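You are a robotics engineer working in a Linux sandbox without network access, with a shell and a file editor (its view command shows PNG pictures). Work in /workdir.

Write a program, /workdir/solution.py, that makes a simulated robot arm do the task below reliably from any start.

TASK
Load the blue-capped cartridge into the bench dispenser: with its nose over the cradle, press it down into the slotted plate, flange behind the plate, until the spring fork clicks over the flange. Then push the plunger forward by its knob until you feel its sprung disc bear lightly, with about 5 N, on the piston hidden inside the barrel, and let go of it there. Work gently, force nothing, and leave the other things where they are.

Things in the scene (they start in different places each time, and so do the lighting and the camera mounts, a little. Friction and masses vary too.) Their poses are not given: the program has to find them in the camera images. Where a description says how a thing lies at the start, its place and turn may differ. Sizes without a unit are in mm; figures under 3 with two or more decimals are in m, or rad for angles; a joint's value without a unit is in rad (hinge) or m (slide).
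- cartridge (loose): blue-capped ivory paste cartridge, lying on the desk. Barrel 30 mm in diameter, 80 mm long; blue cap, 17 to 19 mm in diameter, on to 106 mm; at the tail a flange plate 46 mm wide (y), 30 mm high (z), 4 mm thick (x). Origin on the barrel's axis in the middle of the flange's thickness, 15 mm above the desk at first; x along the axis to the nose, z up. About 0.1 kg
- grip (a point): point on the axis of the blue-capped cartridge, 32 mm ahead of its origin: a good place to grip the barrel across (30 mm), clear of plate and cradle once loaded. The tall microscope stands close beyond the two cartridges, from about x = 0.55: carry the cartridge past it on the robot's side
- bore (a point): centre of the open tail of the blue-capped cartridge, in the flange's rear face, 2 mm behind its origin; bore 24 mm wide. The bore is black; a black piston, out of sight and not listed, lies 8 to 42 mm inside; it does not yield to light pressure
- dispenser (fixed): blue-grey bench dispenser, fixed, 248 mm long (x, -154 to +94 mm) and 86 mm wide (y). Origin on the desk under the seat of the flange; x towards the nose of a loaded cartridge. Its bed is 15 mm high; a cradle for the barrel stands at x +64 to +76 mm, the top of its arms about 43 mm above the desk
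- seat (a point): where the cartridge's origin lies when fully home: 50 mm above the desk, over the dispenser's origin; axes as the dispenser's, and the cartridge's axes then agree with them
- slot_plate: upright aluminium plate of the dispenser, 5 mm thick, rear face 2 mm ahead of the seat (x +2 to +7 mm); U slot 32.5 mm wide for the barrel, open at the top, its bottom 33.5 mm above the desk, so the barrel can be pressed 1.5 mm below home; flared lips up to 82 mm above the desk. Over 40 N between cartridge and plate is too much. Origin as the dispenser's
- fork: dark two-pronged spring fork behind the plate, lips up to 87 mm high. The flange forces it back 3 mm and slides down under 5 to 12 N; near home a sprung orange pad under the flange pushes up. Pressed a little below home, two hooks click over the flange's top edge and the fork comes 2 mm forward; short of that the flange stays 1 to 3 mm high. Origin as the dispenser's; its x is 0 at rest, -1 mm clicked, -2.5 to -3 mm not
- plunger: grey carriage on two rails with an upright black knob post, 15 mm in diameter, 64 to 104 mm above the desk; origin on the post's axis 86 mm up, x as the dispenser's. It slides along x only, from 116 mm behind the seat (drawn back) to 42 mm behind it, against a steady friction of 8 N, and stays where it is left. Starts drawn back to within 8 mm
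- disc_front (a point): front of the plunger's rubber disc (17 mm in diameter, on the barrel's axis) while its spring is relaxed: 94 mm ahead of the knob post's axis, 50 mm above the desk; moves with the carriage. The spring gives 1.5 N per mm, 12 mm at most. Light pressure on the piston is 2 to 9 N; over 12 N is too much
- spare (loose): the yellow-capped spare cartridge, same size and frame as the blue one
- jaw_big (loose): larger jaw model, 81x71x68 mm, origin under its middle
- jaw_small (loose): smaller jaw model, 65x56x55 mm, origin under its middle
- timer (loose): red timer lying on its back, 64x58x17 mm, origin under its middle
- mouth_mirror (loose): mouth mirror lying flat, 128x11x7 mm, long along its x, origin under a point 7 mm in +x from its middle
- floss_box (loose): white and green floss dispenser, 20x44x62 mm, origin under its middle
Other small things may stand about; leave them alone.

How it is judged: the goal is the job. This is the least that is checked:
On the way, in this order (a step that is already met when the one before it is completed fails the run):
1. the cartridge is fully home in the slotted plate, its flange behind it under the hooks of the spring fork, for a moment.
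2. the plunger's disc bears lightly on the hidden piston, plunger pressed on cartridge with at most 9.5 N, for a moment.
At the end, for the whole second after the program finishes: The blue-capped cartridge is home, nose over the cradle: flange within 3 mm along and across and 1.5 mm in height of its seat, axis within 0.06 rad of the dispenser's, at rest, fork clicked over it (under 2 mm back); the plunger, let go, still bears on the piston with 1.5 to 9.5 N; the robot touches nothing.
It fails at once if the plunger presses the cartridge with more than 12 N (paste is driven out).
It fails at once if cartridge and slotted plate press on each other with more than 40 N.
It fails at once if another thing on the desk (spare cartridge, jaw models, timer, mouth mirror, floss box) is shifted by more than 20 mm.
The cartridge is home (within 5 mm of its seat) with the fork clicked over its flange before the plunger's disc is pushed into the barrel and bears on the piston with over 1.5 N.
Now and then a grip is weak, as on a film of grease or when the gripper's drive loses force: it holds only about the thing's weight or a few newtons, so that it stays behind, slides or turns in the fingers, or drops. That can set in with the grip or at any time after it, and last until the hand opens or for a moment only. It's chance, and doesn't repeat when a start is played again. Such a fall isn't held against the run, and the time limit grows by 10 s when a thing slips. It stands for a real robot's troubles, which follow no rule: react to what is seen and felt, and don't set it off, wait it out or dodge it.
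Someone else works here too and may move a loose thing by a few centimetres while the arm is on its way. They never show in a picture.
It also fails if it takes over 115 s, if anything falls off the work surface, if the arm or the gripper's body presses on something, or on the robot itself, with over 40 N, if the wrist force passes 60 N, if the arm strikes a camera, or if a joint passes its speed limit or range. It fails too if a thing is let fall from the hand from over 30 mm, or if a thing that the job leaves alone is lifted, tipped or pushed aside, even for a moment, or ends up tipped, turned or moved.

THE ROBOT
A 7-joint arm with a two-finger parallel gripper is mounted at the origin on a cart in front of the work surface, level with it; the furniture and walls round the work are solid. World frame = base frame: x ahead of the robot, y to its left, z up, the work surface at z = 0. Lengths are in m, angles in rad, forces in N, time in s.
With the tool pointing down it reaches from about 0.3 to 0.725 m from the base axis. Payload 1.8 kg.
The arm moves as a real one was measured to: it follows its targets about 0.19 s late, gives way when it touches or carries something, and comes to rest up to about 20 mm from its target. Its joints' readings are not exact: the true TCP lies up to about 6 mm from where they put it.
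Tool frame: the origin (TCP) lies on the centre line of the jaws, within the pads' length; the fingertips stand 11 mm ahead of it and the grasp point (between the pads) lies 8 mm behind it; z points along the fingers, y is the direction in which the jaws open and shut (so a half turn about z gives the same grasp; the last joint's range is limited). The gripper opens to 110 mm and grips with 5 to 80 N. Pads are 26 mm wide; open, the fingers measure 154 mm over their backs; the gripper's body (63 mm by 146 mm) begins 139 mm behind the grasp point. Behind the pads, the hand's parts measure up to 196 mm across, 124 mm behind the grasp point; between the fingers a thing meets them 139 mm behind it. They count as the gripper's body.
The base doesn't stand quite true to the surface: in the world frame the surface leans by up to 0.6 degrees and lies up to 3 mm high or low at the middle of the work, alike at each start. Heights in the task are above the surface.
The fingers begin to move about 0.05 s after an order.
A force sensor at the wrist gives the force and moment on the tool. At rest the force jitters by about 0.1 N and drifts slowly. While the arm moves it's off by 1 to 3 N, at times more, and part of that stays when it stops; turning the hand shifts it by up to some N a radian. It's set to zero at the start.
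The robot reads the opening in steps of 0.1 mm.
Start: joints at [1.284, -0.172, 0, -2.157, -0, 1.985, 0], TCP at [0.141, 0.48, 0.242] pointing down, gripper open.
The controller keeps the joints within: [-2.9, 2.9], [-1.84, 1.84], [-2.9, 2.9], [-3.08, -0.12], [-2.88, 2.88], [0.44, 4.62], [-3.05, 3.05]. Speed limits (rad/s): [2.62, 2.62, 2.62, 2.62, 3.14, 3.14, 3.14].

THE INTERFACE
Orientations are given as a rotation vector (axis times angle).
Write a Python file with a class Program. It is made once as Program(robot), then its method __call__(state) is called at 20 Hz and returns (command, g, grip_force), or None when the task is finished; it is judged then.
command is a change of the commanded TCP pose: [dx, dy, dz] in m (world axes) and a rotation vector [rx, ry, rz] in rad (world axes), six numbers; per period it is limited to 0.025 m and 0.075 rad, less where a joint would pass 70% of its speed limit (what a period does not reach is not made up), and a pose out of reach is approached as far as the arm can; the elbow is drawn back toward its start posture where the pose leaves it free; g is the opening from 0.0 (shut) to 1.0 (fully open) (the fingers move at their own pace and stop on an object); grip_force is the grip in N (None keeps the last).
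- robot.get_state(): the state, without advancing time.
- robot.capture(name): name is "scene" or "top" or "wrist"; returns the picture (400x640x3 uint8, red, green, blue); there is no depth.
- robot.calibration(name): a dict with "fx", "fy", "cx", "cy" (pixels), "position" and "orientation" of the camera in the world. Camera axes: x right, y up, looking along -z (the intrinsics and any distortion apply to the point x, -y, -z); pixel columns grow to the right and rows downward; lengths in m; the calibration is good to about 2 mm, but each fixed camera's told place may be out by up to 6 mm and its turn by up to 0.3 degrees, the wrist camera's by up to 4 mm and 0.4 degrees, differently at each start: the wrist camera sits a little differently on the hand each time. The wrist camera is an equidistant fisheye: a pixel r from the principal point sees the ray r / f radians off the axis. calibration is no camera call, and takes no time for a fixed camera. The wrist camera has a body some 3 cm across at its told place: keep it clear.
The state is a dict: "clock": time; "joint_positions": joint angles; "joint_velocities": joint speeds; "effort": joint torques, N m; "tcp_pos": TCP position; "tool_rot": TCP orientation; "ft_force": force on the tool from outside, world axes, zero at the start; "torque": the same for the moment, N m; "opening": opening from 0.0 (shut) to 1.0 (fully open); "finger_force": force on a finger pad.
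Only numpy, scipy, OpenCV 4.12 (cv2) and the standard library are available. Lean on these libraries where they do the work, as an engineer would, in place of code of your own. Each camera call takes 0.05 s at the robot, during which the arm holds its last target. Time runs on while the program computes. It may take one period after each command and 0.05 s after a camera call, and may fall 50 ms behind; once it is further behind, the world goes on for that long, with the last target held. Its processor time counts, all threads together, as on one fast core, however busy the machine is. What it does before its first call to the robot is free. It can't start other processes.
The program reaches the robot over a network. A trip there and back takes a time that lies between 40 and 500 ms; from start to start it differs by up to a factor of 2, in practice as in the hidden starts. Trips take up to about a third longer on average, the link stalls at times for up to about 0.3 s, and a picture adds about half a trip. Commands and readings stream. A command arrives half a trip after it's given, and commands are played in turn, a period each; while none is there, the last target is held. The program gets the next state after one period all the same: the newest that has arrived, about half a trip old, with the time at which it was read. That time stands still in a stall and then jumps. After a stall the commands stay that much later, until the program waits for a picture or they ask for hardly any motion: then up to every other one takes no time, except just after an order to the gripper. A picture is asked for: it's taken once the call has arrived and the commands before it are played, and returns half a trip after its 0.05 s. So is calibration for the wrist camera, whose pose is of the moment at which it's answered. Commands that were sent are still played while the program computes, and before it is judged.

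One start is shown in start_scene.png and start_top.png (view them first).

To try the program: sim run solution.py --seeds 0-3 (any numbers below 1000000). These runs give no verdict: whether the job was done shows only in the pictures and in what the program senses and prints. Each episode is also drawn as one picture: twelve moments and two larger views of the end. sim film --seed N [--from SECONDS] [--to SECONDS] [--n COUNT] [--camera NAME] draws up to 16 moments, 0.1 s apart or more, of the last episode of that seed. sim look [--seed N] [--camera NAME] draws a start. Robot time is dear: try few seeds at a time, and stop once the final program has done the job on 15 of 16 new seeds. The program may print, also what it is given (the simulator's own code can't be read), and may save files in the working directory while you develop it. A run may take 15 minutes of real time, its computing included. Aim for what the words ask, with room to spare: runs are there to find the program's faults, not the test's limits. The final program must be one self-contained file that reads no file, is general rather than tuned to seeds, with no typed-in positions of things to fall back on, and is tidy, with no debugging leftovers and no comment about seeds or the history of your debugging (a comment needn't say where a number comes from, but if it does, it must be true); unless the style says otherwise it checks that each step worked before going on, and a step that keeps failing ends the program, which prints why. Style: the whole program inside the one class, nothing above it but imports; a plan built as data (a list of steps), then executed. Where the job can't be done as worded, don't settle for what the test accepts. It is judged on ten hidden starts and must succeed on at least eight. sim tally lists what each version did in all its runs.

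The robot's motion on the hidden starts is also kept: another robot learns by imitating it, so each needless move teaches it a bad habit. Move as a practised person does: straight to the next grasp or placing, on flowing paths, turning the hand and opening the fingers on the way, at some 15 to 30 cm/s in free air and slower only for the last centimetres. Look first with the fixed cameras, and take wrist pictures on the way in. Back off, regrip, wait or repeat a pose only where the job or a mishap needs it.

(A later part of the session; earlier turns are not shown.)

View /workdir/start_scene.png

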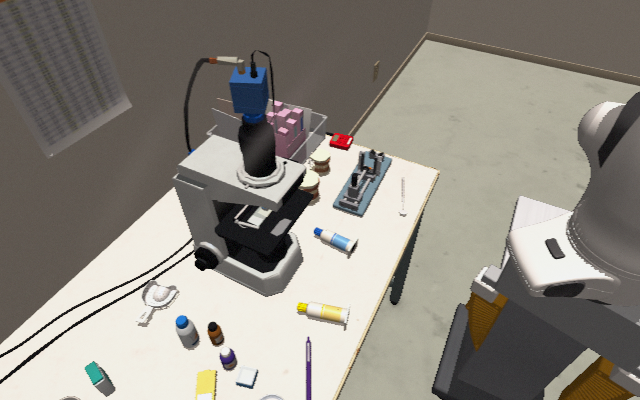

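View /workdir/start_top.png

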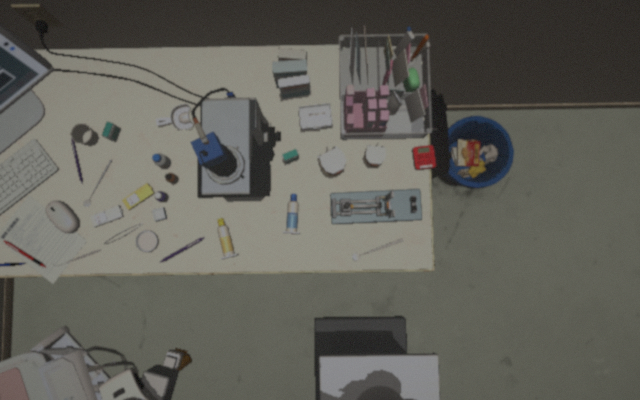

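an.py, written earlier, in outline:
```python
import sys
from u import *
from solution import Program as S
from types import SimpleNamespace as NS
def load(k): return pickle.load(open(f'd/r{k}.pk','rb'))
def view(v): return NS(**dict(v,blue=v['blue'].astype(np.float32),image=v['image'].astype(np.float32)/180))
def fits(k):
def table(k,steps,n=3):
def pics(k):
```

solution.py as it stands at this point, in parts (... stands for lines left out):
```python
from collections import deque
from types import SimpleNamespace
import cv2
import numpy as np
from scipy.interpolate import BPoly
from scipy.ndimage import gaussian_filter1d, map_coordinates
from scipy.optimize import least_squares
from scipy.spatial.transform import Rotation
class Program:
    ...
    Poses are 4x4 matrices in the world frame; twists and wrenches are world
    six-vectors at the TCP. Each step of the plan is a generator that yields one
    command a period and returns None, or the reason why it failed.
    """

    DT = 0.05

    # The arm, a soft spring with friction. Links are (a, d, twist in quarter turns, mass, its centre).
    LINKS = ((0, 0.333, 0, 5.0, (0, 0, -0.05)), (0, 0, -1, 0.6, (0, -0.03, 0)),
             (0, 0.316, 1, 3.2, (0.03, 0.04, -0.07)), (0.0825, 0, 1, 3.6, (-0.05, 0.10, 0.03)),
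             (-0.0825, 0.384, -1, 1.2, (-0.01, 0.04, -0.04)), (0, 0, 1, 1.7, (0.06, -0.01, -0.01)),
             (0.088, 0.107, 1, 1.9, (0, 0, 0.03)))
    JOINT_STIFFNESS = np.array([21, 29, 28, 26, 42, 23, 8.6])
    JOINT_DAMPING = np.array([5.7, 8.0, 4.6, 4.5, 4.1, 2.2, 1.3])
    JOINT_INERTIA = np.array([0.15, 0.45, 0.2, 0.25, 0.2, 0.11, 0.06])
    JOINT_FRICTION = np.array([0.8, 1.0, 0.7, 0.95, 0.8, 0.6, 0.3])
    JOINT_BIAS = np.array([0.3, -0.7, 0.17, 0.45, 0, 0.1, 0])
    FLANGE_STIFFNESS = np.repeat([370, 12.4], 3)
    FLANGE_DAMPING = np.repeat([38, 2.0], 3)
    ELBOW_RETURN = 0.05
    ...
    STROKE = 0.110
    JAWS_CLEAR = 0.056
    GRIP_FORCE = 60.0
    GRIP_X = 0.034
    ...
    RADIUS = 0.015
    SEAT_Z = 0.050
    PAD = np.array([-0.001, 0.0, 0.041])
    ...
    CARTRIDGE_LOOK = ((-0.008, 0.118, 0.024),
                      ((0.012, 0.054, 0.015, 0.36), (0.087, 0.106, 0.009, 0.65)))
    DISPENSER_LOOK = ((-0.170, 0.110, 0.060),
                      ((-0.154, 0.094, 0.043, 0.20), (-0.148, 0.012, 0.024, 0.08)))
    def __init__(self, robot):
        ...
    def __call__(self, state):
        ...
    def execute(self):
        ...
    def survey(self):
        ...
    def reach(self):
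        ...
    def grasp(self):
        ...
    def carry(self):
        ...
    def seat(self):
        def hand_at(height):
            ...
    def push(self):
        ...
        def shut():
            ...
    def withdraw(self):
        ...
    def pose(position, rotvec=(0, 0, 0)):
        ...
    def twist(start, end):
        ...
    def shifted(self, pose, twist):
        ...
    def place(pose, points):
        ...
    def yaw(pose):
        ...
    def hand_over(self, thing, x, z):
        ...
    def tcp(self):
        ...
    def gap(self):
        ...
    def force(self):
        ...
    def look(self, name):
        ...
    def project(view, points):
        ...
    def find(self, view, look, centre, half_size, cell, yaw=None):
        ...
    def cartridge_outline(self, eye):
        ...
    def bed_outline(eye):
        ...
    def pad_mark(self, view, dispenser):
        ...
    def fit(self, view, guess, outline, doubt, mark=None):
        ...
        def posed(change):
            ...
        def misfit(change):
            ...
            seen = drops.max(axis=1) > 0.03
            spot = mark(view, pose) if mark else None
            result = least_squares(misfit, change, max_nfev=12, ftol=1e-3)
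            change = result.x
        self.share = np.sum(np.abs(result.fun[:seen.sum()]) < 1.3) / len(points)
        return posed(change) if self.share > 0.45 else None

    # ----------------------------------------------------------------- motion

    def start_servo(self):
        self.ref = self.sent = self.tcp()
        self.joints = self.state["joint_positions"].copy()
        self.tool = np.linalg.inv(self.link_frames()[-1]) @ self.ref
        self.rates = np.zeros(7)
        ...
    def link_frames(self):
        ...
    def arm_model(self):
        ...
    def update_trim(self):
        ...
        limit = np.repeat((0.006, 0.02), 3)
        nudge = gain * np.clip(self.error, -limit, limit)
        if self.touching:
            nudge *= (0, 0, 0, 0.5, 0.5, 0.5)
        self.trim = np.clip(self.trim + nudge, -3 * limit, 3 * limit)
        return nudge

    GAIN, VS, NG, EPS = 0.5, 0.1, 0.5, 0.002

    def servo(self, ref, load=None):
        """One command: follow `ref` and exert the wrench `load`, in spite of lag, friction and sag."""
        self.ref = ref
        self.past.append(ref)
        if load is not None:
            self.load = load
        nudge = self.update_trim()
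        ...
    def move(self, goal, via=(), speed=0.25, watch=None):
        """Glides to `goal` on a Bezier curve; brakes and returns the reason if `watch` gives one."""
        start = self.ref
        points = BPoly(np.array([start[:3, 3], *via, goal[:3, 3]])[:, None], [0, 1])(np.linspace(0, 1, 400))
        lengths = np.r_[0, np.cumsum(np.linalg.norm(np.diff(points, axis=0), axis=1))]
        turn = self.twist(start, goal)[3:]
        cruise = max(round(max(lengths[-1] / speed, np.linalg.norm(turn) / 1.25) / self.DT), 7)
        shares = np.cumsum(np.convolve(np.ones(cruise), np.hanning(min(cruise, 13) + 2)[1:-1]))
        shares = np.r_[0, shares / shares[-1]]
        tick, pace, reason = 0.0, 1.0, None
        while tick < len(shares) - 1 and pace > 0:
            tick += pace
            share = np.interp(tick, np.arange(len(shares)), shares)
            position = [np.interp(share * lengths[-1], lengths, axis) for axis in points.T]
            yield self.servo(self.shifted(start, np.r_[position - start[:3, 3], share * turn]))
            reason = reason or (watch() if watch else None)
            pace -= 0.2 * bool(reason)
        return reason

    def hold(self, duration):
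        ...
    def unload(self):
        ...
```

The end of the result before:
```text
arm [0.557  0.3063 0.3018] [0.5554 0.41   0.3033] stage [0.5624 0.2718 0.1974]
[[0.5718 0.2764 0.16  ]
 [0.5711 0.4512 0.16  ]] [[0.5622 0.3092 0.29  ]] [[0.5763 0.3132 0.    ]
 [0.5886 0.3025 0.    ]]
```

```bash
cd /workdir; python3 - <<'E'
old=open('solution.py').read()
motion=old[old.index('    # ----------------------------------------------------------------- motion'):]
arm=old[old.index('    # The arm, a soft'):old.index('    # Hand\n')]
motion=motion.replace("    GAIN, VS, NG, EPS = 0.5, 0.1, 0.5, 0.002\n\n","").replace("self.GAIN","0.6").replace("self.VS","0.07").replace("self.NG * ","").replace("self.EPS","0.002")
motion=motion.replace('''        turn = self.twist(start, goal)[3:]
        cruise = max(round(max(lengths[-1] / speed, np.linalg.norm(turn) / 1.25) / self.DT), 7)
''','''        # The hand turns the way round that the last joint allows, and tilts as it goes.
        bearings = np.arctan2(points[[0, -1], 1], points[[0, -1], 0])
        turn = np.array([0, 0, bearings[1] - bearings[0] + self.spin(start) - self.spin(goal)])
        tilt = self.twist(start, self.shifted(goal, np.r_[0, 0, 0, -turn]))[3:]
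        cruise = max(round(max(lengths[-1] / speed, abs(turn[2]) / 1.25, np.linalg.norm(tilt) / 0.5) / self.DT), 7)
''').replace('''            yield self.servo(self.shifted(start, np.r_[position - start[:3, 3], share * turn]))
''','''            tilted = self.shifted(start, np.r_[position - start[:3, 3], share * tilt])
            yield self.servo(self.shifted(tilted, np.r_[0, 0, 0, share * turn]))
''')
head='''from collections import Counter, deque
from itertools import product
from types import SimpleNamespace

import cv2
import numpy as np
from scipy.interpolate import BPoly
from scipy.ndimage import gaussian_filter1d, map_coordinates
from scipy.optimize import least_squares
from scipy.spatial.transform import Rotation


class Program:
    """Loads the blue cartridge into the dispenser and sets the plunger on its piston.

    Poses are 4x4 matrices; twists and wrenches are world six-vectors at the TCP.
    A step is a generator that yields one command a period and returns None, or
    the reason why it failed.
    """

    PLAN = ("survey", "reach", "grasp", "carry", "aim", "enter", "press",
            "release", "go_behind_knob", "push", "withdraw")
    # What takes the place of a step that failed. Without a remedy the program ends.
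    REMEDIES = {
        "survey": ("survey",),
        "reach": ("search", "reach"),
        "grasp": ("search", "reach", "grasp"),
        "carry": ("put_down", "search", "reach", "grasp", "carry"),
        "aim": ("put_down", "search", "reach", "grasp", "carry", "aim"),
        "enter": ("carry", "aim", "enter"),
        "press": ("regrip", "enter", "press"),
        "regrip": ("search", "reach", "grasp", "carry", "aim"),
        "search": ("stand_back", "search"),
    }
    TRIES = 4
    DT = 0.05

'''+arm+'''    # The hand. HULL holds the corners of its upper parts and of the camera, in the tool frame.
    STROKE = 0.110
    JAWS_LOOK = 0.070
    JAWS_CLEAR = 0.048
    GRIP_FORCE = 70.0
    PAD_HALF = 0.013
    TIP = 0.011
    SPIN_LIMIT = 2.97
    HULL = np.array([*product((-0.032, 0.032), (-0.073, 0.073), (-0.147, -0.21)),
                     *product((-0.018, 0.018), (-0.078, 0.078), (-0.13,)),
                     *product((0.085,), (0.0, 0.04), (-0.195,))])

    # Cartridge and dispenser, in their own frames
    RADIUS = 0.015
    SEAT_Z = 0.050
    LIPS = np.array([0.010, 0, 0.032])
    CRADLE = np.array([0.070, 0, 0.050])
    ORANGE_PAD = np.array([-0.0005, 0, 0.041])
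    KNOB_REAR = -0.1235

    # The microscope's nearest corner, from the blue box on its top, and the height of that box
    MICROSCOPE_CORNER = np.array([-0.072, -0.085])
    MICROSCOPE_TOP = 0.50

    # Blueness from above: the frame round the thing, then patches (x0, x1, half width, value)
    CARTRIDGE_LOOK = ((-0.008, 0.118, 0.024), ((0.012, 0.054, 0.015, 0.36), (0.087, 0.106, 0.009, 0.65)))
    DISPENSER_LOOK = ((-0.170, 0.110, 0.060), ((-0.154, 0.094, 0.043, 0.16), (-0.148, 0.010, 0.024, 0.05)))
    MICROSCOPE_LOOK = ((-0.045, 0.045, 0.045), ((-0.024, 0.024, 0.024, 0.45),))
    ANY_YAW = np.arange(-np.pi, np.pi, 0.1)

    def __init__(self, robot):
        self.robot = robot
        self.state = None
        self.jaws = self.STROKE
        self.grip = self.GRIP_FORCE
        self.tare = np.zeros(3)
        self.script = self.execute()

    def __call__(self, state):
        self.state = state
        return next(self.script, None)

    def execute(self):
        self.start_servo()
        steps, failures = deque(self.PLAN), Counter()
        while steps:
            self.step = steps.popleft()
            reason = yield from getattr(self, self.step)()
            if reason is None:
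                continue
            failures[self.step] += 1
            print(f"{self.step} failed at {self.state['clock']:.1f} s: {reason}")
            if self.step not in self.REMEDIES or failures[self.step] >= self.TRIES:
                print(f"giving up: {reason}")
                yield from self.unload()
                return
            steps.extendleft(reversed(self.REMEDIES[self.step]))
        print("done: cartridge loaded, plunger on the piston")

    # --------------------------------------------------------------- the plan

    def survey(self):
        """Finds the things in the top camera's picture."""
        self.lens = self.robot.calibration("wrist")
        self.told_mount = np.linalg.inv(self.tcp()) @ self.pose(self.lens["position"], self.lens["orientation"])
        self.mount = self.told_mount
        view = self.look("top")
        x, y = view.camera[:2, 3]
        level, top = self.pose((x, y, self.RADIUS)), self.pose((x, y, self.MICROSCOPE_TOP))
        self.cartridge = self.find(view, self.CARTRIDGE_LOOK, [level], (0.3, 0.4), 0.003, self.ANY_YAW)
        bed = self.find(view, self.DISPENSER_LOOK, [level], (0.35, 0.5), 0.005, self.ANY_YAW)
        box = self.find(view, self.MICROSCOPE_LOOK, [top], (0.3, 0.3), 0.004, np.arange(0, 1.5, 0.3))
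        for name, thing in (("cartridge", self.cartridge), ("dispenser", bed), ("microscope", box)):
            if thing is None:
                yield from self.hold(0.3)
                return f"the {name} is not in the top picture"
        either_way = np.add.outer((0, np.pi), np.arange(-0.06, 0.07, 0.02)).ravel()
        bed = self.find(view, self.DISPENSER_LOOK, [bed], (0.22, 0.1), 0.003, either_way)
        if bed is None:
            return "the dispenser's direction is unclear"
        self.dispenser = bed @ self.pose((0, 0, -self.RADIUS))
        self.microscope = box[:2, 3] + self.MICROSCOPE_CORNER

    def reach(self):
        """Comes over the cartridge and measures it from there."""
        self.jaws, self.grip = self.JAWS_LOOK, self.GRIP_FORCE
        for _ in range(3):
            hover = self.grasp_pose() @ self.pose((0, 0, -0.06))
            far = np.linalg.norm(hover[:3, 3] - self.ref[:3, 3]) > 0.1
            reason = yield from self.move(hover, [hover[:3, 3] + (-0.06, 0, 0.06)] if far else [], watch=self.bumped)
            if reason:
                return reason
            yield from self.hold(0.15)
            view = self.look("wrist")
            self.calibrate_on_fingers(view)
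            expected = self.cartridge
            rough = self.find_lying(view, expected, 0.16)
            if rough is None:
                return "the cartridge is not where it was seen"
            loose = self.over_dispenser(rough)
            fine = self.fit(view, rough, self.cartridge_outline,
                            (0.01, 0.01, 0.02 if loose else 0.003, 0, 0.3 if loose else 0.005, 0.1))
            self.cartridge = rough if fine is None else fine
            if fine is not None and np.linalg.norm(fine[:3, 3] - expected[:3, 3]) < 0.035:
                return None
        return "no good view of the cartridge"

    def grasp(self):
        """Comes down astride the barrel and shuts the jaws."""
        self.jaws = self.JAWS_CLEAR
        self.tare = self.state["ft_force"]
        self.pick = self.grasp_pose()
        above = self.place(self.pick, [(0, 0, -0.05), (0, 0, -0.035)])
        reason = yield from self.move(self.pick, above, 0.1, lambda: self.bumped(9))
        if reason:
            return reason
        yield from self.shut_on_barrel()

    def carry(self):
        """Takes the cartridge round the robot's side of the microscope to above the slot."""
        self.touching, self.load = False, np.array([0, 0, 1.0, 0, 0, 0])
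        hover = self.hand_for(0.118)
        start, end = self.ref[:3, 3], hover[:3, 3]
        via = [self.place(self.ref, (0, 0, -0.08))]
        if np.linalg.norm((end - start)[:2]) > 0.06:
            lane = min(start[0] - 0.03, self.microscope[0] - 0.11)
            via += [(lane, start[1] - 0.01, end[2] + 0.04), (min(lane + 0.04, end[0]), end[1] + 0.04, end[2] + 0.03)]
        else:
            via = [(*start[:2], end[2])]
        reason = yield from self.move(hover, via, watch=lambda: self.bad_grip() or self.bumped())
        if reason:
            return reason
        yield from self.hold(0.15)

    def aim(self):
        """Measures the held cartridge and the dispenser in one picture, so that camera errors cancel."""
        for _ in range(2):
            view = self.look("wrist")
            reason = self.bad_grip() or self.measure_held(view)
            if reason:
                return reason
            bed = self.find(view, self.DISPENSER_LOOK, [self.dispenser @ self.pose((0, 0, self.RADIUS))],
                            (0.2, 0.1), 0.002, np.arange(-0.06, 0.07, 0.02), least=0.3)
            if bed is not None:
                bed = self.fit(view, bed @ self.pose((0, 0, -self.RADIUS)), self.bed_outline,
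                               (0.01, 0.01, 0.005, 0, 0, 0.05), self.orange_pad)
            if bed is not None:
                self.dispenser = bed
                return None
            yield from self.move(self.hand_for(0.135, ahead=0.01))
            yield from self.hold(0.15)
        return "no good view of the dispenser"

    def enter(self):
        """Lowers the flange between plate and fork, leaning it lightly on the plate."""
        self.tare = self.state["ft_force"]

        def watch():
            height = self.height(self.ref)
            self.touching = height < 0.1
            self.load = self.flange_load(np.interp(height, (0.07, 0.09), (8, -1)),
                                         np.interp(height, (0.07, 0.085), (1.5, 0)))
            if self.height(self.tcp()) > 0.092 and self.force()[2] > 15:
                return "the flange is caught on the lips"
            return self.bumped(32)

        via = [self.hand_for(z)[:3, 3] for z in (0.116, 0.112, 0.102, 0.08) if z < self.height(self.ref) - 0.001]
        reason = yield from self.move(self.hand_for(self.SEAT_Z - 0.001), via, 0.04, watch)
        if reason:
            yield from self.unload()
        return reason

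    def press(self):
        """Presses the flange below home, and looks whether the fork has clicked."""
        self.touching, force = True, 8.0
        for most in (21, 29):
            for force in np.r_[np.arange(force, most, 20 * self.DT), np.full(7, most)]:
                yield self.servo(self.ref, self.flange_load(force, 1.5))
                if self.bad_grip() or self.height(self.tcp()) < self.SEAT_Z - 0.011:
                    yield from self.unload()
                    return "the fingers slide on the barrel"
                if self.force()[2] > 34:
                    break
            reason = self.not_home(self.look("wrist"))
            if reason is None:
                break
        yield from self.unload()
        return reason

    def release(self):
        self.jaws = self.JAWS_CLEAR
        yield from self.hold(0.15)
        self.touching = False

    def go_behind_knob(self):
        """Arches over fork and knob, shutting the fingers on the way."""
        def behind(lean):
            x = self.KNOB_REAR - 0.007 - self.PAD_HALF - 0.018 * lean
            return self.hand_over(self.dispenser, x, 0.088, pitch=lean)

        def watch():
            if self.ref[2, 3] > self.dispenser[2, 3] + 0.1:
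                self.jaws = 0.0
            return self.bumped()

        goal = self.first_clear([behind(lean) for lean in np.arange(0, 0.31, 0.03)])
        via = [self.ref[:3, 3] + (0, 0, 0.1)] * 2 + [goal[:3, 3] + (0, 0, 0.066)] * 2
        return (yield from self.move(goal, via, 0.2, watch))

    def push(self):
        """Pushes the knob until the force stands 5 N above the carriage's own friction."""
        ahead = self.dispenser[:3, 0]
        self.touching = True
        self.felt = []
        speed = 0.0075 / (self.delay + 0.25)
        start = self.ref[:3, 3] @ ahead

        def creep():
            """One period forward, unless the readings have stalled."""
            fresh = self.feel(ahead)
            ref = self.shifted(self.ref, np.r_[ahead * speed * self.DT * fresh, 0, 0, 0])
            friction = np.interp(ref[:3, 3] @ ahead - start, (0.002, 0.014), (0, 8))
            return self.servo(ref, np.r_[friction * ahead, 0, 0, 0])

        while True:
            yield creep()
            travel, pushing, spring = self.plunger_reading()
            if spring > 1.5:
                break
            if pushing > 14:
                return "the plunger is blocked before the piston"
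            if travel > 0.075 or self.ref[:3, 3] @ ahead - start > 0.1:
                return "no piston was felt"

        for _ in range(5):
            for _ in range(round((self.delay + 0.25) / self.DT)):
                self.feel(ahead)
                yield self.servo(self.ref)
                spring = max(spring, self.plunger_reading()[2])
            if spring > 3.8:
                print(f"the disc bears with {spring:.1f} N after {1000 * self.plunger_reading()[0]:.0f} mm")
                return None if spring < 9 else "the disc bears too hard"
            # Arm and spring in series give about 400 N a metre.
            for _ in range(round((5 - spring) / 400 / speed / self.DT)):
                yield creep()
        return "the force on the piston does not build up"

    def withdraw(self):
        """Lets go of the knob and lifts the hand clear."""
        def ease_off():
            self.load = self.load * 0.75

        back = self.tcp()[:3, 3] - 0.014 * self.dispenser[:3, 0]
        goal = self.ref.copy()
        goal[:3, 3] = back + (0, 0, 0.05)
        yield from self.move(goal, [back, back], 0.08, ease_off)
        yield from self.hold(0.2)

    # ------------------------------------------------------------ the remedies

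    def put_down(self):
        """Lays a badly held cartridge back where it was picked up, and opens the jaws."""
        if 0.015 < self.gap() and self.jaws == 0:
            def watch():
                if self.ref[2, 3] < self.pick[2, 3] + 0.04:
                    self.grip = 5.0
                return self.bumped() if self.gap() > 0.015 else "dropped"

            here, there = self.ref[:3, 3], self.pick[:3, 3]
            lane = min(there[0], self.microscope[0] - 0.11)
            via = [(min(lane, here[0]), here[1], here[2] + 0.03), (lane, there[1], here[2] + 0.03),
                   self.place(self.pick, (0, 0, -0.08))]
            yield from self.move(self.pick, via if np.linalg.norm((there - here)[:2]) > 0.04 else [], 0.15, watch)
        self.jaws, self.load = self.JAWS_CLEAR, np.zeros(6)
        yield from self.hold(0.3)

    def search(self):
        """Looks for the cartridge with each camera in turn."""
        self.jaws, self.load, self.touching = self.JAWS_CLEAR, np.zeros(6), False
        rise = 0.09 + 0.05 * self.over_dispenser(self.ref) - self.ref[2, 3]
        if rise > 0.01:
            yield from self.move(self.ref @ self.pose((0, 0, -rise)), speed=0.15)
        self.jaws = self.JAWS_LOOK
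        yield from self.hold(0.2)
        for name, extent in (("wrist", 0.2), ("scene", 0.35), ("top", 0.35)):
            found = self.find_lying(self.look(name), self.ref, extent)
            if found is not None:
                self.cartridge = found
                return None
        return "the cartridge is in none of the pictures"

    def stand_back(self):
        """Takes the hand up and towards the robot, out of the cameras' way."""
        self.jaws = self.STROKE
        goal = self.ref.copy()
        goal[:3, 3] = (self.microscope[0] - 0.2, self.ref[1, 3], 0.22)
        yield from self.move(goal, [(*self.ref[:2, 3], 0.2)])

    def regrip(self):
        """Takes a fresh hold of the cartridge as it rests in slot and cradle."""
        self.jaws, self.touching = self.JAWS_CLEAR, False
        yield from self.move(self.hand_over(self.dispenser, 0.036, 0.075), speed=0.1)
        yield from self.hold(0.15)
        view = self.look("wrist")
        planes = [self.dispenser @ self.pose(self.CRADLE, (0, pitch, 0)) for pitch in np.arange(0, 0.7, 0.1)]
        found = self.find(view, self.CARTRIDGE_LOOK, planes, (0.1, 0.04), 0.0015, [0])
        if found is not None:
            found = self.fit(view, found, self.cartridge_outline, (0.005, 0.005, 0.003, 0, 0.1, 0.03))
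        if found is None or np.abs(np.linalg.solve(self.dispenser, found)[:2, 3]).max() > 0.008:
            return "the cartridge is not in the slot"
        self.cartridge = found
        yield from self.move(self.hand_over(found, 0.030 + 0.02 * abs(found[2, 0]), -0.002), speed=0.06)
        yield from self.shut_on_barrel()

    # ------------------------------------------------------ gripping, pressing

    def grasp_pose(self):
        """The most upright grip across the barrel that keeps the hand clear of the microscope."""
        def leaning(pitch, roll):
            lowest = self.TIP + self.PAD_HALF * np.sin(pitch) + 0.026 * np.sin(abs(roll))
            along = max(0.030, 0.028 + 0.036 * np.tan(pitch))
            hand = self.hand_over(self.cartridge, along, max(0.001, lowest - 0.013), -pitch, roll)
            # Past the last joint's range the jaws come down askew, and straighten the barrel as they shut.
            spin = self.spin(hand)
            if spin > self.SPIN_LIMIT - 0.1:
                spin -= 2 * np.pi
            return self.shifted(hand, np.r_[0, 0, 0, 0, 0, min(spin + self.SPIN_LIMIT, 0)])

        leans = sorted(product(np.arange(0, 0.43, 0.03), np.arange(0, 0.28, 0.03)), key=lambda lean: lean[0] + lean[1])
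        return self.first_clear(leaning(*lean) for lean in leans)

    def first_clear(self, hands):
        """The first hand pose with room to the microscope, or else the one with the most."""
        best = (-np.inf, None)
        for hand in hands:
            room = self.room(hand)
            if room > 0.008:
                return hand
            if room > best[0]:
                best = (room, hand)
        return best[1]

    def room(self, hand):
        """Distance from the hand to the microscope's corner, along the best separating direction."""
        angles = np.linspace(0, np.pi / 2, 10)
        gaps = (self.microscope - self.place(hand, self.HULL)[:, :2]) @ [np.cos(angles), np.sin(angles)]
        return gaps.min(axis=0).max()

    def shut_on_barrel(self):
        """Shuts the jaws, which centre the barrel and turn it square to them."""
        self.jaws = 0.0
        yield from self.hold(0.3)
        self.shut_at = self.state["clock"] + self.delay
        self.held = np.linalg.solve(self.ref, self.cartridge)
        self.held[1, 3] = 0
        axis = self.held[:3, 0]
        square = Rotation.align_vectors([axis * (1, 0, 1)], [axis])[0]
        self.held[:3, :3] = square.as_matrix() @ self.held[:3, :3]

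    def hand_for(self, height, ahead=0.0):
        """The hand pose that puts the held cartridge level, its origin at `height` over the dispenser's."""
        return self.dispenser @ self.pose((ahead, 0, height)) @ np.linalg.inv(self.held)

    def height(self, hand):
        return (hand @ self.held)[2, 3] - self.dispenser[2, 3]

    def flange_load(self, down, forward):
        force = self.dispenser[:3, :3] @ (forward, 0, -down)
        return np.r_[force, np.cross(0.7 * self.ref[:3, :3] @ self.held[:3, 3], force)]

    # ---------------------------------------------------------------- feeling

    def tcp(self):
        return self.pose(self.state["tcp_pos"], self.state["tool_rot"])

    def gap(self):
        return self.state["opening"] * self.STROKE

    def force(self):
        return self.state["ft_force"] - self.tare

    def bumped(self, limit=22):
        return "the hand met something" if np.linalg.norm(self.force()) > limit else None

    def bad_grip(self):
        if self.gap() < 0.02:
            return "the barrel is not between the fingers"
        if self.state["clock"] < self.shut_at + 0.3:
            return None
        if self.gap() > 0.034:
            return "the jaws did not shut on the barrel"
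        return "the grip is weak" if self.state["finger_force"] < 0.25 * self.grip else None

    def feel(self, ahead):
        """Notes time, place and force of the push; tells whether the reading is a new one."""
        fresh = not self.felt or self.state["clock"] > self.felt[-1][0]
        if fresh:
            self.felt.append((self.state["clock"], self.state["tcp_pos"] @ ahead, -self.state["ft_force"] @ ahead))
        return fresh

    def plunger_reading(self):
        """The carriage's travel, the force on the knob, and the share of it that the spring takes."""
        clock, place, force = np.array(self.felt).T
        force = force - np.median(force[clock < clock[0] + self.delay + 0.35])
        now = force[-3:].mean()
        touched = (force > 4) & (clock > clock[0] + self.delay)
        if not touched.any():
            return 0.0, now, 0.0
        # The disc is at least 20 mm from the piston, so the first stretch shows the friction alone.
        travel = place - place[touched.argmax()]
        sliding = force[(travel > 0.003) & (travel < max(0.016, travel[-1] - 0.008))]
        spring = now - np.median(sliding[-40:]) if travel[-1] > 0.016 and len(sliding) else 0.0
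        return travel[-1], now, spring

    # ----------------------------------------------------------------- seeing

    def look(self, name):
        """Takes a picture and adds its map of blueness, which shadows hardly change."""
        image = self.robot.capture(name).astype(np.float32)
        self.state = self.robot.get_state()
        self.past.extend([self.ref] * self.past.maxlen)
        if name == "wrist":
            lens, camera = self.lens, self.tcp() @ self.mount
        else:
            lens = self.robot.calibration(name)
            camera = self.pose(lens["position"], lens["orientation"])
        sample = image[::4, ::4].reshape(-1, 3)
        level = sample.min(axis=1)
        image /= np.median(sample[level >= np.percentile(level, 85)], axis=0)
        red, blue = image[..., 0], image[..., 2]
        return SimpleNamespace(lens=lens, camera=camera, fisheye=name == "wrist", image=image,
                               blue=(blue - red) / (blue + red + 0.1))

    @staticmethod
    def project(view, points):
        x, y, z = np.moveaxis((points - view.camera[:3, 3]) @ view.camera[:3, :3] * (1, -1, -1), -1, 0)
        radius = np.hypot(x, y) + 1e-12
        scale = np.arctan2(radius, z) / radius if view.fisheye else 1 / z
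        lens = view.lens
        return np.stack([lens["cx"] + lens["fx"] * x * scale, lens["cy"] + lens["fy"] * y * scale], -1)

    def rectify(self, view, image, plane, xs, ys):
        """Samples `image` on a grid in the x-y plane of the pose `plane`."""
        grid = np.stack(np.meshgrid(xs, ys, [0], indexing="ij"), -1)[:, :, 0]
        return cv2.remap(image, self.project(view, self.place(plane, grid)).astype(np.float32), None, cv2.INTER_LINEAR)

    def find(self, view, look, planes, extent, cell, yaws, least=0.6):
        """Rough pose of a thing lying in one of `planes`, by template matching; None if nothing matches."""
        xs, ys = (np.arange(-half, half, cell) for half in extent)
        (tail, nose, half), patches = look
        middle = (tail + nose) / 2
        blue = np.clip(view.blue, -0.03, 0.7)
        plans = [self.rectify(view, blue, plane, xs, ys) for plane in planes]
        best = (least, None)
        for yaw in yaws:
            cos, sin = np.cos(yaw), np.sin(yaw)
            rows, cols = (np.abs([[cos, sin], [sin, cos]]) @ (nose - middle, half) / cell).astype(int)
            u, v = np.mgrid[-rows:rows + 1, -cols:cols + 1] * cell
            x, y = middle + cos * u + sin * v, np.abs(cos * v - sin * u)
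            template = np.zeros(u.shape, np.float32)
            for x0, x1, width, value in patches:
                inside = np.minimum(np.minimum(x - x0, x1 - x), width - y)
                template += (value - template) * np.clip(inside / cell + 0.5, 0, 1)
            for plane, plan in zip(planes, plans):
                _, score, _, (col, row) = cv2.minMaxLoc(cv2.matchTemplate(plan, template, cv2.TM_CCOEFF_NORMED))
                if score > best[0] and plan[row:row + len(u), col:col + len(u.T)].std() > 0.15 * template.std():
                    centre = self.pose((xs[row + rows], ys[col + cols], 0), (0, 0, yaw))
                    best = (score, plane @ centre @ self.pose((-middle, 0, 0)))
        self.score = best[0]
        return best[1]

    def find_lying(self, view, near, extent):
        """Rough pose of the cartridge on the desk or, failing that, on top of the dispenser."""
        for height in (self.RADIUS, self.SEAT_Z):
            found = self.find(view, self.CARTRIDGE_LOOK, [self.pose((*near[:2, 3], height))],
                              (extent, extent), 0.003, self.ANY_YAW, least=0.65)
            if found is not None and self.over_dispenser(found) == (height == self.SEAT_Z):
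                return found
            if found is not None and height == self.SEAT_Z:
                return found
        return None

    def fit(self, view, guess, outline, doubt, mark=None):
        """Refines a pose on the edges of its blue parts; `doubt` is the guess's spread on each axis."""
        def posed(change):
            change = change * doubt
            return guess @ self.pose(change[:3], change[3:])

        def misfit(change):
            pose = posed(change)
            gaps = np.sum((self.project(view, self.place(pose, points)) - edges) * normals, axis=1)[seen]
            gaps = np.sign(gaps) * np.sqrt(np.log1p((gaps / 0.5) ** 2))
            marked = 4 * (self.project(view, self.place(pose, spot[0])) - spot[1]) if spot else []
            return np.r_[gaps, marked, change]

        blue, change = np.maximum(view.blue, -0.08), np.zeros(6)
        for reach in (7, 4, 2.5):
            pose = posed(change)
            points, outward = outline(np.linalg.solve(pose, view.camera[:, 3])[:3])
            pixels = self.project(view, self.place(pose, points))
            normals = self.project(view, self.place(pose, points + 1e-3 * outward)) - pixels
            normals /= np.linalg.norm(normals, axis=1, keepdims=True)
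            offsets = np.arange(-reach, reach + 0.1, 0.2)
            lines = pixels[:, None] + offsets[:, None] * normals[:, None]
            profiles = map_coordinates(blue, [lines[..., 1], lines[..., 0]], order=1, cval=np.nan)
            drops = -gaussian_filter1d(profiles, 3, axis=1, order=1, mode="nearest") / 0.2
            edges = pixels + offsets[drops.argmax(axis=1), None] * normals
            seen = drops.max(axis=1) > 0.012
            spot = mark(view, pose) if mark else None
            result = least_squares(misfit, change, max_nfev=12, ftol=1e-3)
            change = result.x
        self.share = np.sum(np.abs(result.fun[:seen.sum()]) < 1.3) / len(points)
        return posed(change) if self.share > 0.5 and (spot or not mark) else None

    def cartridge_outline(self, eye, sides=(-1, 1)):
        """Points on the edges of label and cap as seen from `eye`, and their outward normals."""
        along = np.array([1.0, 0, 0])
        up = eye * (0, 1, 1) / np.hypot(*eye[1:])
        side = np.cross(up, along)
        edges = []
        for x, radius, sign in ((0.012, self.RADIUS, -1), (0.054, self.RADIUS, 1), (0.106, 0.0085, 1)):
            edges += [(x * along + radius * (np.cos(a) * up + np.sin(a) * side), sign * along)
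                      for a in np.linspace(-0.7, 0.7, 10)]
        for sign in (-1, 1):
            last = 0.045 if sign in sides else 0.021
            edges += [(x * along + sign * self.RADIUS * side, sign * side) for x in np.linspace(0.014, last, 8)]
        for sign in sides:
            edges += [(x * along + sign * 0.009 * side, sign * side) for x in np.linspace(0.093, 0.102, 6)]
        return np.array(edges).transpose(1, 0, 2)

    def held_outline(self, eye):
        """The same, less the side that the finger nearer the camera hides."""
        return self.cartridge_outline(eye, sides=(-1,))

    @staticmethod
    def bed_outline(_):
        """Points on the top edge of the dispenser's bed, and their outward normals."""
        edges = []
        for sign in (-1, 1):
            edges += [((x, sign * 0.043, 0.0135), (0, sign, 0)) for x in np.linspace(-0.146, -0.005, 28)]
            edges += [((-0.154, sign * y, 0.0135), (-1, 0, 0)) for y in np.linspace(0.031, 0.038, 4)]
        return np.array(edges).transpose(1, 0, 2)

    def finger_outline(self, _):
        """Points on the tip and far edge of each pad, and their outward normals."""
        edges = []
        for y in np.array([-0.5, 0.5]) * self.gap():
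            edges += [((x, y, self.TIP), (0, 0, 1)) for x in np.linspace(-0.01, 0.01, 8)]
            edges += [((-self.PAD_HALF, y, z), (-1, 0, 0)) for z in np.linspace(-0.06, 0.004, 12)]
        return np.array(edges).transpose(1, 0, 2)

    def orange_pad(self, view, dispenser):
        """The orange pad as a point of the dispenser and its pixel; None if it is hidden."""
        col, row = self.project(view, self.place(dispenser, self.ORANGE_PAD)).round().astype(int)
        patch = view.image[row - 9:row + 10, col - 18:col + 19]
        orange = (patch[..., 0] - patch[..., 1]) / (patch[..., 0] + patch[..., 1] + 0.05)
        if orange.size == 0 or np.sum(orange > 0.15) < 20:
            return None
        moments = cv2.moments(np.clip(orange / orange.max() - 0.5, 0, 0.25))
        return self.ORANGE_PAD, np.array([moments["m10"], moments["m01"]]) / moments["m00"] + (col - 18, row - 9)

    def calibrate_on_fingers(self, view):
        """Corrects the wrist camera's told place by where it sees the brown fingers."""
        brown = SimpleNamespace(**{**vars(view), "camera": self.told_mount, "blue": -view.blue})
        hand = self.fit(brown, np.eye(4), self.finger_outline, (0.002, 0.002, 0.0015, 0, 0, 0))
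        if hand is not None:
            self.mount = np.linalg.solve(hand, self.told_mount)
        view.camera = self.tcp() @ self.mount

    def measure_held(self, view):
        """Updates the cartridge's pose in the hand; returns a reason if it cannot go in as it is held."""
        hand = self.tcp()
        expected = hand @ self.held
        planes = [expected @ self.pose((0.03, 0, 0), (0, pitch, 0)) for pitch in (0, 0.3, 0.6)]
        found = self.find(view, self.CARTRIDGE_LOOK, planes, (0.12, 0.03), 0.0015, [0])
        if found is not None:
            found = self.fit(view, found, self.held_outline, (0.005, 0.002, 0.002, 0, 0.03, 0.005))
        if found is None:
            return "the cartridge is not seen in the hand"
        held = np.linalg.solve(hand, found)
        turned = np.linalg.norm(self.twist(self.held, held)[3:])
        if turned > 0.2 or self.place(held, self.LIPS)[0] < self.PAD_HALF or held[0, 3] > 0.052:
            return "the cartridge has slipped in the fingers"
        self.held = held
        return None

    def fork_window(self, view):
        """Length of bed that shows between the rails' end block and the fork's cross bar."""
        xs, ys = np.arange(-0.034, 0.002, 0.0001), np.arange(-0.018, 0.0181, 0.001)
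        plan = self.rectify(view, view.blue, self.dispenser @ self.pose((0, 0, 0.028)), xs, ys)
        slopes = gaussian_filter1d(cv2.blur(plan, (3, 1)), 6, axis=0, order=1)
        return xs[slopes.argmax(axis=0)], xs[slopes.argmin(axis=0)]

    def not_home(self, view):
        return None

    # --------------------------------------------------------------- geometry

    @staticmethod
    def pose(position, rotvec=(0, 0, 0)):
        matrix = np.eye(4)
        matrix[:3, :3] = Rotation.from_rotvec(rotvec).as_matrix()
        matrix[:3, 3] = position
        return matrix

    @staticmethod
    def place(pose, points):
        return np.asarray(points) @ pose[:3, :3].T + pose[:3, 3]

    @staticmethod
    def twist(start, end):
        turn = Rotation.from_matrix(end[:3, :3] @ start[:3, :3].T)
        return np.r_[end[:3, 3] - start[:3, 3], turn.as_rotvec()]

    def shifted(self, pose, twist):
        matrix = self.pose(pose[:3, 3] + twist[:3], twist[3:])
        matrix[:3, :3] = matrix[:3, :3] @ pose[:3, :3]
        return matrix

    @staticmethod
    def spin(hand):
        """About the angle of the last joint for a hand that points down."""
        yaw = np.arctan2(hand[1, 0] + hand[0, 1], hand[0, 0] - hand[1, 1])
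        return (np.arctan2(hand[1, 3], hand[0, 3]) - yaw + np.pi) % (2 * np.pi) - np.pi

    def hand_over(self, thing, x, z, pitch=0.0, roll=0.0):
        """Hand at (x, 0, z) of a thing, jaws across it, camera over its tail, leaning ahead and right."""
        return thing @ self.pose((x, 0, z), (roll, 0, 0)) @ self.pose((0, 0, 0), (0, np.pi + pitch, 0))

    def over_dispenser(self, pose):
        """Whether the point 30 mm along a pose's x axis lies over the dispenser's bed."""
        x, y, _ = self.place(np.linalg.solve(self.dispenser, pose), (0.03, 0, 0))
        return bool(-0.16 < x < 0.1 and abs(y) < 0.05)

'''
open('solution.py','w').write(head+motion)
E
cat > t1.py <<'E'
from an import *
import time
D=pickle.load(open('d/p0.pk','rb'));c,ims=pickle.load(open('d/tops.pk','rb'))
class Rb:
    def capture(s,n): return s.im
    def calibration(s,n): return D[n][0]
    def get_state(s): return D['st']
rb=s.robot=Rb()
def tri(a,b):
    A=np.zeros((3,3));B=np.zeros(3)
    for n,u in (('scene',a),('top',b)):
        d=ray(D[n][0],u);d/=np.linalg.norm(d);Pm=np.eye(3)-np.outer(d,d);A+=Pm;B+=Pm@D[n][0]['position']
    return np.linalg.solve(A,B)
def cen(im,x,y):
    f=im.astype(float);b=((f[...,2]-f[...,0])/(f[...,2]+f[...,0]+10)>.25).astype(np.uint8);n,l,st,ce=cv2.connectedComponentsWithStats(b);return ce[l[y,x]]
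print(tri(cen(D['scene'][1],215,92),cen(D['top'][1],228,150)))
for i,im in enumerate([D['top'][1]]+ims):
    rb.im=im;s.state=D['st'];s.start_servo();t=time.time()
    try: next(s.survey())
    except StopIteration as e: assert e.value is None,e.value
    t=time.time()-t;g=s.grasp_pose();rel=np.linalg.solve(s.cartridge,g);s.tare=np.zeros(3);s.state=D['st'];res=[]
    def path(gen):
        rooms=[];kn=[];n=0
        for _ in gen:
            n+=1;rooms.append(s.room(s.ref))
            if s.jaws==0 and s.step=='c':
                pts=s.place(np.linalg.solve(s.dispenser,s.ref@s.held),[[x,y,-.015] for x in np.linspace(0,.106,8) for y in(-.018,0,.018)])
                kn.append(min(np.maximum(np.hypot(np.maximum(abs(pts[:,0]+.112)-.004,0),pts[:,1])-.0075,pts[:,2]-.104).min(),np.max([abs(pts[:,0])-.012,abs(pts[:,1])-.035,pts[:,2]-.087],0).min()))
        return '%.1fs %3.0f %3.0f'%(n/20,min(rooms)*1e3,min(kn+[.099])*1e3)
    s.step='';s.bad_grip=lambda:None;h=g@s.pose((0,0,-.06))
    res.append(path(s.move(h,[h[:3,3]+(-.06,0,.06)])));res.append(path(s.grasp()));s.step='c';res.append(path(s.carry()));s.step='';res.append(path(s.enter()));res.append(path(s.go_behind_knob()))
    print(i+3,s.microscope.round(3),'%.2f %.2f'%(np.arctan2(s.dispenser[1,0],s.dispenser[0,0]),s.score),'t%.2f'%t,(rel[:3,3]*1e3).round(),R.from_matrix(rel[:3,:3]@np.diag([-1,1,-1])).as_rotvec().round(2),' | '.join(res),'lean %.2f'%np.arccos(min(1,-s.ref[2,2])))
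E
OMP_NUM_THREADS=1 python3 t1.py
```

```text
[0.6205 0.36   0.4622]
3 [0.546 0.272] -1.80 0.86 t0.23 [30.  0.  1.] [ 0. -0.  0.] 2.0s  66  99 | 1.4s  66  99 | 2.7s  36  16 | 2.3s 223  99 | 2.0s  54  99 lean 0.00
4 [0.542 0.276] -1.80 0.82 t0.19 [44.  0.  7.] [ 0.15 -0.42 -0.03] 2.5s  34  99 | 1.4s   8  99 | 2.5s   8  16 | 2.3s 193  99 | 2.0s  79  99 lean 0.00
5 [0.55  0.272] -1.68 0.73 t0.18 [30.  0.  3.] [ 0.18 -0.    0.  ] 2.5s  19  99 | 1.4s   9  99 | 2.2s   9   4 | 2.3s 235  99 | 2.0s  63  99 lean 0.00
6 [0.55  0.284] -1.64 0.86 t0.23 [30.  0.  1.] [ 0. -0. -0.] 2.0s  86  99 | 1.4s  86  99 | 2.4s  49  15 | 2.3s 157  99 | 2.0s  10  99 lean 0.15
7 [0.542 0.272] -1.70 0.85 t0.24 [30.  0.  1.] [-0. -0. -0.] 2.4s  54  99 | 1.4s  54  99 | 2.5s  41  16 | 2.3s 159  99 | 2.0s   7  99 lean 0.12
8 [0.554 0.272] -1.42 0.76 t0.24 [30.  0.  5.] [ 0.27 -0.   -0.  ] 2.8s   4  99 | 1.4s  -1  99 | 2.4s  -1   2 | 2.4s 235  99 | 2.0s  55  99 lean 0.00
9 [0.55  0.276] -1.44 0.86 t0.24 [30. -0.  1.] [-0.   -0.   -0.19] 2.7s   9  99 | 1.4s   9  99 | 2.2s   9   3 | 2.3s 246  99 | 2.0s  75  99 lean 0.00
10 [0.546 0.272] -1.76 0.84 t0.23 [30. -0.  1.] [ 0. -0. -0.] 2.1s  43  99 | 1.4s  43  99 | 2.7s  16  16 | 2.3s 256  99 | 2.0s  85  99 lean 0.00
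11 [0.55  0.276] -1.80 0.87 t0.25 [37.  0.  1.] [ 0.   -0.24  0.  ] 2.5s  23  99 | 1.4s   9  99 | 2.2s   8  15 | 2.4s 163  99 | 2.0s  28  99 lean 0.00
12 [0.546 0.276] -1.72 0.85 t0.26 [30.  0.  1.] [-0. -0. -0.] 2.1s  20  99 | 1.4s  20  99 | 2.6s   2  16 | 2.3s 185  99 | 2.0s  13  99 lean 0.00
13 [0.542 0.284] -1.70 0.87 t0.26 [30.  0.  1.] [ 0.   -0.03  0.  ] 2.1s  11  99 | 1.4s   9  99 | 2.8s  -0  16 | 2.3s 180  99 | 2.0s  13  99 lean 0.00
14 [0.55  0.276] -1.40 0.88 t0.26 [30. -0.  1.] [ 0.06 -0.   -0.07] 2.6s  14  99 | 1.4s  10  99 | 2.2s  10   3 | 2.3s 232  99 | 2.0s  60  99 lean 0.00
15 [0.554 0.284] -1.80 0.84 t0.26 [31.  0.  6.] [ 0.27 -0.09 -0.01] 2.5s  25  99 | 1.4s   9  99 | 2.4s   9  16 | 2.3s 233  99 | 2.0s  87  99 lean 0.00
16 [0.55  0.276] -1.66 0.82 t0.25 [30.  0.  1.] [-0. -0. -0.] 2.1s  33  99 | 1.4s  33  99 | 2.8s   4  16 | 2.3s 202  99 | 2.0s  29  99 lean 0.00
17 [0.546 0.276] -1.64 0.86 t0.24 [30.  0.  1.] [-0. -0. -0.] 2.3s  14  99 | 1.4s  14  99 | 2.4s   8  16 | 2.3s 199  99 | 2.0s  26  99 lean 0.00
18 [0.55  0.276] -1.78 0.87 t0.23 [30.  0.  1.] [ 0.06 -0.   -0.  ] 2.8s   5  99 | 1.4s  10  99 | 2.2s  10  16 | 2.3s 258  99 | 2.0s  90  99 lean 0.00
19 [0.55  0.276] -1.78 0.87 t0.24 [30. -0.  1.] [-0. -0.  0.] 2.5s  45  99 | 1.4s  45  99 | 2.5s  39  16 | 2.3s 178  99 | 2.0s   8  99 lean 0.00
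20 [0.538 0.268] -1.56 0.79 t0.24 [30. -0.  1.] [-0.   -0.06 -0.07] 2.6s  14  99 | 1.4s  11  99 | 2.2s   7   3 | 2.3s 237  99 | 2.0s  75  99 lean 0.00
21 [0.546 0.28 ] -1.78 0.88 t0.24 [30.  0.  1.] [ 0.12 -0.    0.  ] 2.6s  16  99 | 1.4s   8  99 | 2.2s   8  16 | 2.3s 256  99 | 2.0s  92  99 lean 0.00
22 [0.542 0.272] -1.50 0.84 t0.24 [30.  0.  1.] [-0. -0. -0.] 2.5s  25  99 | 1.4s  25  99 | 2.1s  22   3 | 2.3s 227  99 | 2.0s  54  99 lean 0.00
23 [0.546 0.272] -1.76 0.86 t0.21 [30.  0.  1.] [ 0. -0.  0.] 2.0s  54  99 | 1.4s  54  99 | 2.5s  24  16 | 2.3s 188  99 | 2.0s  15  99 lean 0.00
24 [0.546 0.28 ] -1.58 0.87 t0.23 [30.  0.  1.] [ 0. -0.  0.] 2.0s  30  99 | 1.4s  30  99 | 2.8s  16  16 | 2.3s 228  99 | 2.0s  54  99 lean 0.00
25 [0.55  0.272] -1.64 0.84 t0.27 [30.  0.  1.] [-0. -0. -0.] 2.2s  72  99 | 1.4s  72  99 | 2.8s  38  16 | 2.3s 190  99 | 2.0s  17  99 lean 0.00
26 [0.55  0.284] -1.48 0.87 t0.25 [30.  0.  1.] [-0. -0. -0.] 2.6s  11  99 | 1.4s  11  99 | 2.1s  11  -1 | 2.3s 244  99 | 2.0s  71  99 lean 0.00
27 [0.546 0.276] -1.66 0.86 t0.26 [30.  0.  1.] [-0. -0. -0.] 2.2s  45  99 | 1.4s  45  99 | 2.3s  25  13 | 2.3s 204  99 | 2.0s  31  99 lean 0.00
28 [0.55  0.276] -1.80 0.87 t0.28 [30.  0.  1.] [ 0. -0. -0.] 2.0s  80  99 | 1.4s  80  99 | 2.8s  45  16 | 2.3s 234  99 | 2.0s  66  99 lean 0.00
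29 [0.542 0.276] -1.68 0.87 t0.29 [30.  0.  1.] [-0. -0. -0.] 2.1s  47  99 | 1.4s  47  99 | 2.7s  18  16 | 2.3s 232  99 | 2.0s  60  99 lean 0.00
30 [0.554 0.276] -1.52 0.88 t0.30 [30.  0.  4.] [ 0.24 -0.    0.  ] 2.5s  24  99 | 1.4s  10  99 | 2.3s  10  10 | 2.3s 249  99 | 2.0s  74  99 lean 0.00
31 [0.554 0.268] -1.58 0.87 t0.25 [30.  0.  1.] [-0. -0. -0.] 2.3s  50  99 | 1.4s  50  99 | 2.4s  32  16 | 2.3s 224  99 | 2.0s  51  99 lean 0.00
32 [0.546 0.272] -1.66 0.86 t0.21 [30.  0.  1.] [ 0. -0.  0.] 2.6s  14  99 | 1.4s  14  99 | 2.2s  14  16 | 2.3s 253  99 | 2.0s  80  99 lean 0.00
33 [0.542 0.28 ] -1.70 0.88 t0.16 [30.  0.  1.] [ 0. -0. -0.] 2.2s  54  99 | 1.4s  54  99 | 2.4s  32  15 | 2.3s 236  99 | 2.0s  64  99 lean 0.00
34 [0.542 0.28 ] -1.50 0.87 t0.20 [30. -0.  1.] [ 0. -0. -0.] 2.3s  77  99 | 1.4s  77  99 | 2.4s  71  16 | 2.3s 250  99 | 2.0s  77  99 lean 0.00
35 [0.55  0.276] -1.36 0.86 t0.21 [30.  0.  1.] [ 0.09 -0.   -0.  ] 2.6s  16  99 | 1.4s  11  99 | 2.1s  11   4 | 2.3s 225  99 | 2.0s  58  99 lean 0.00
```

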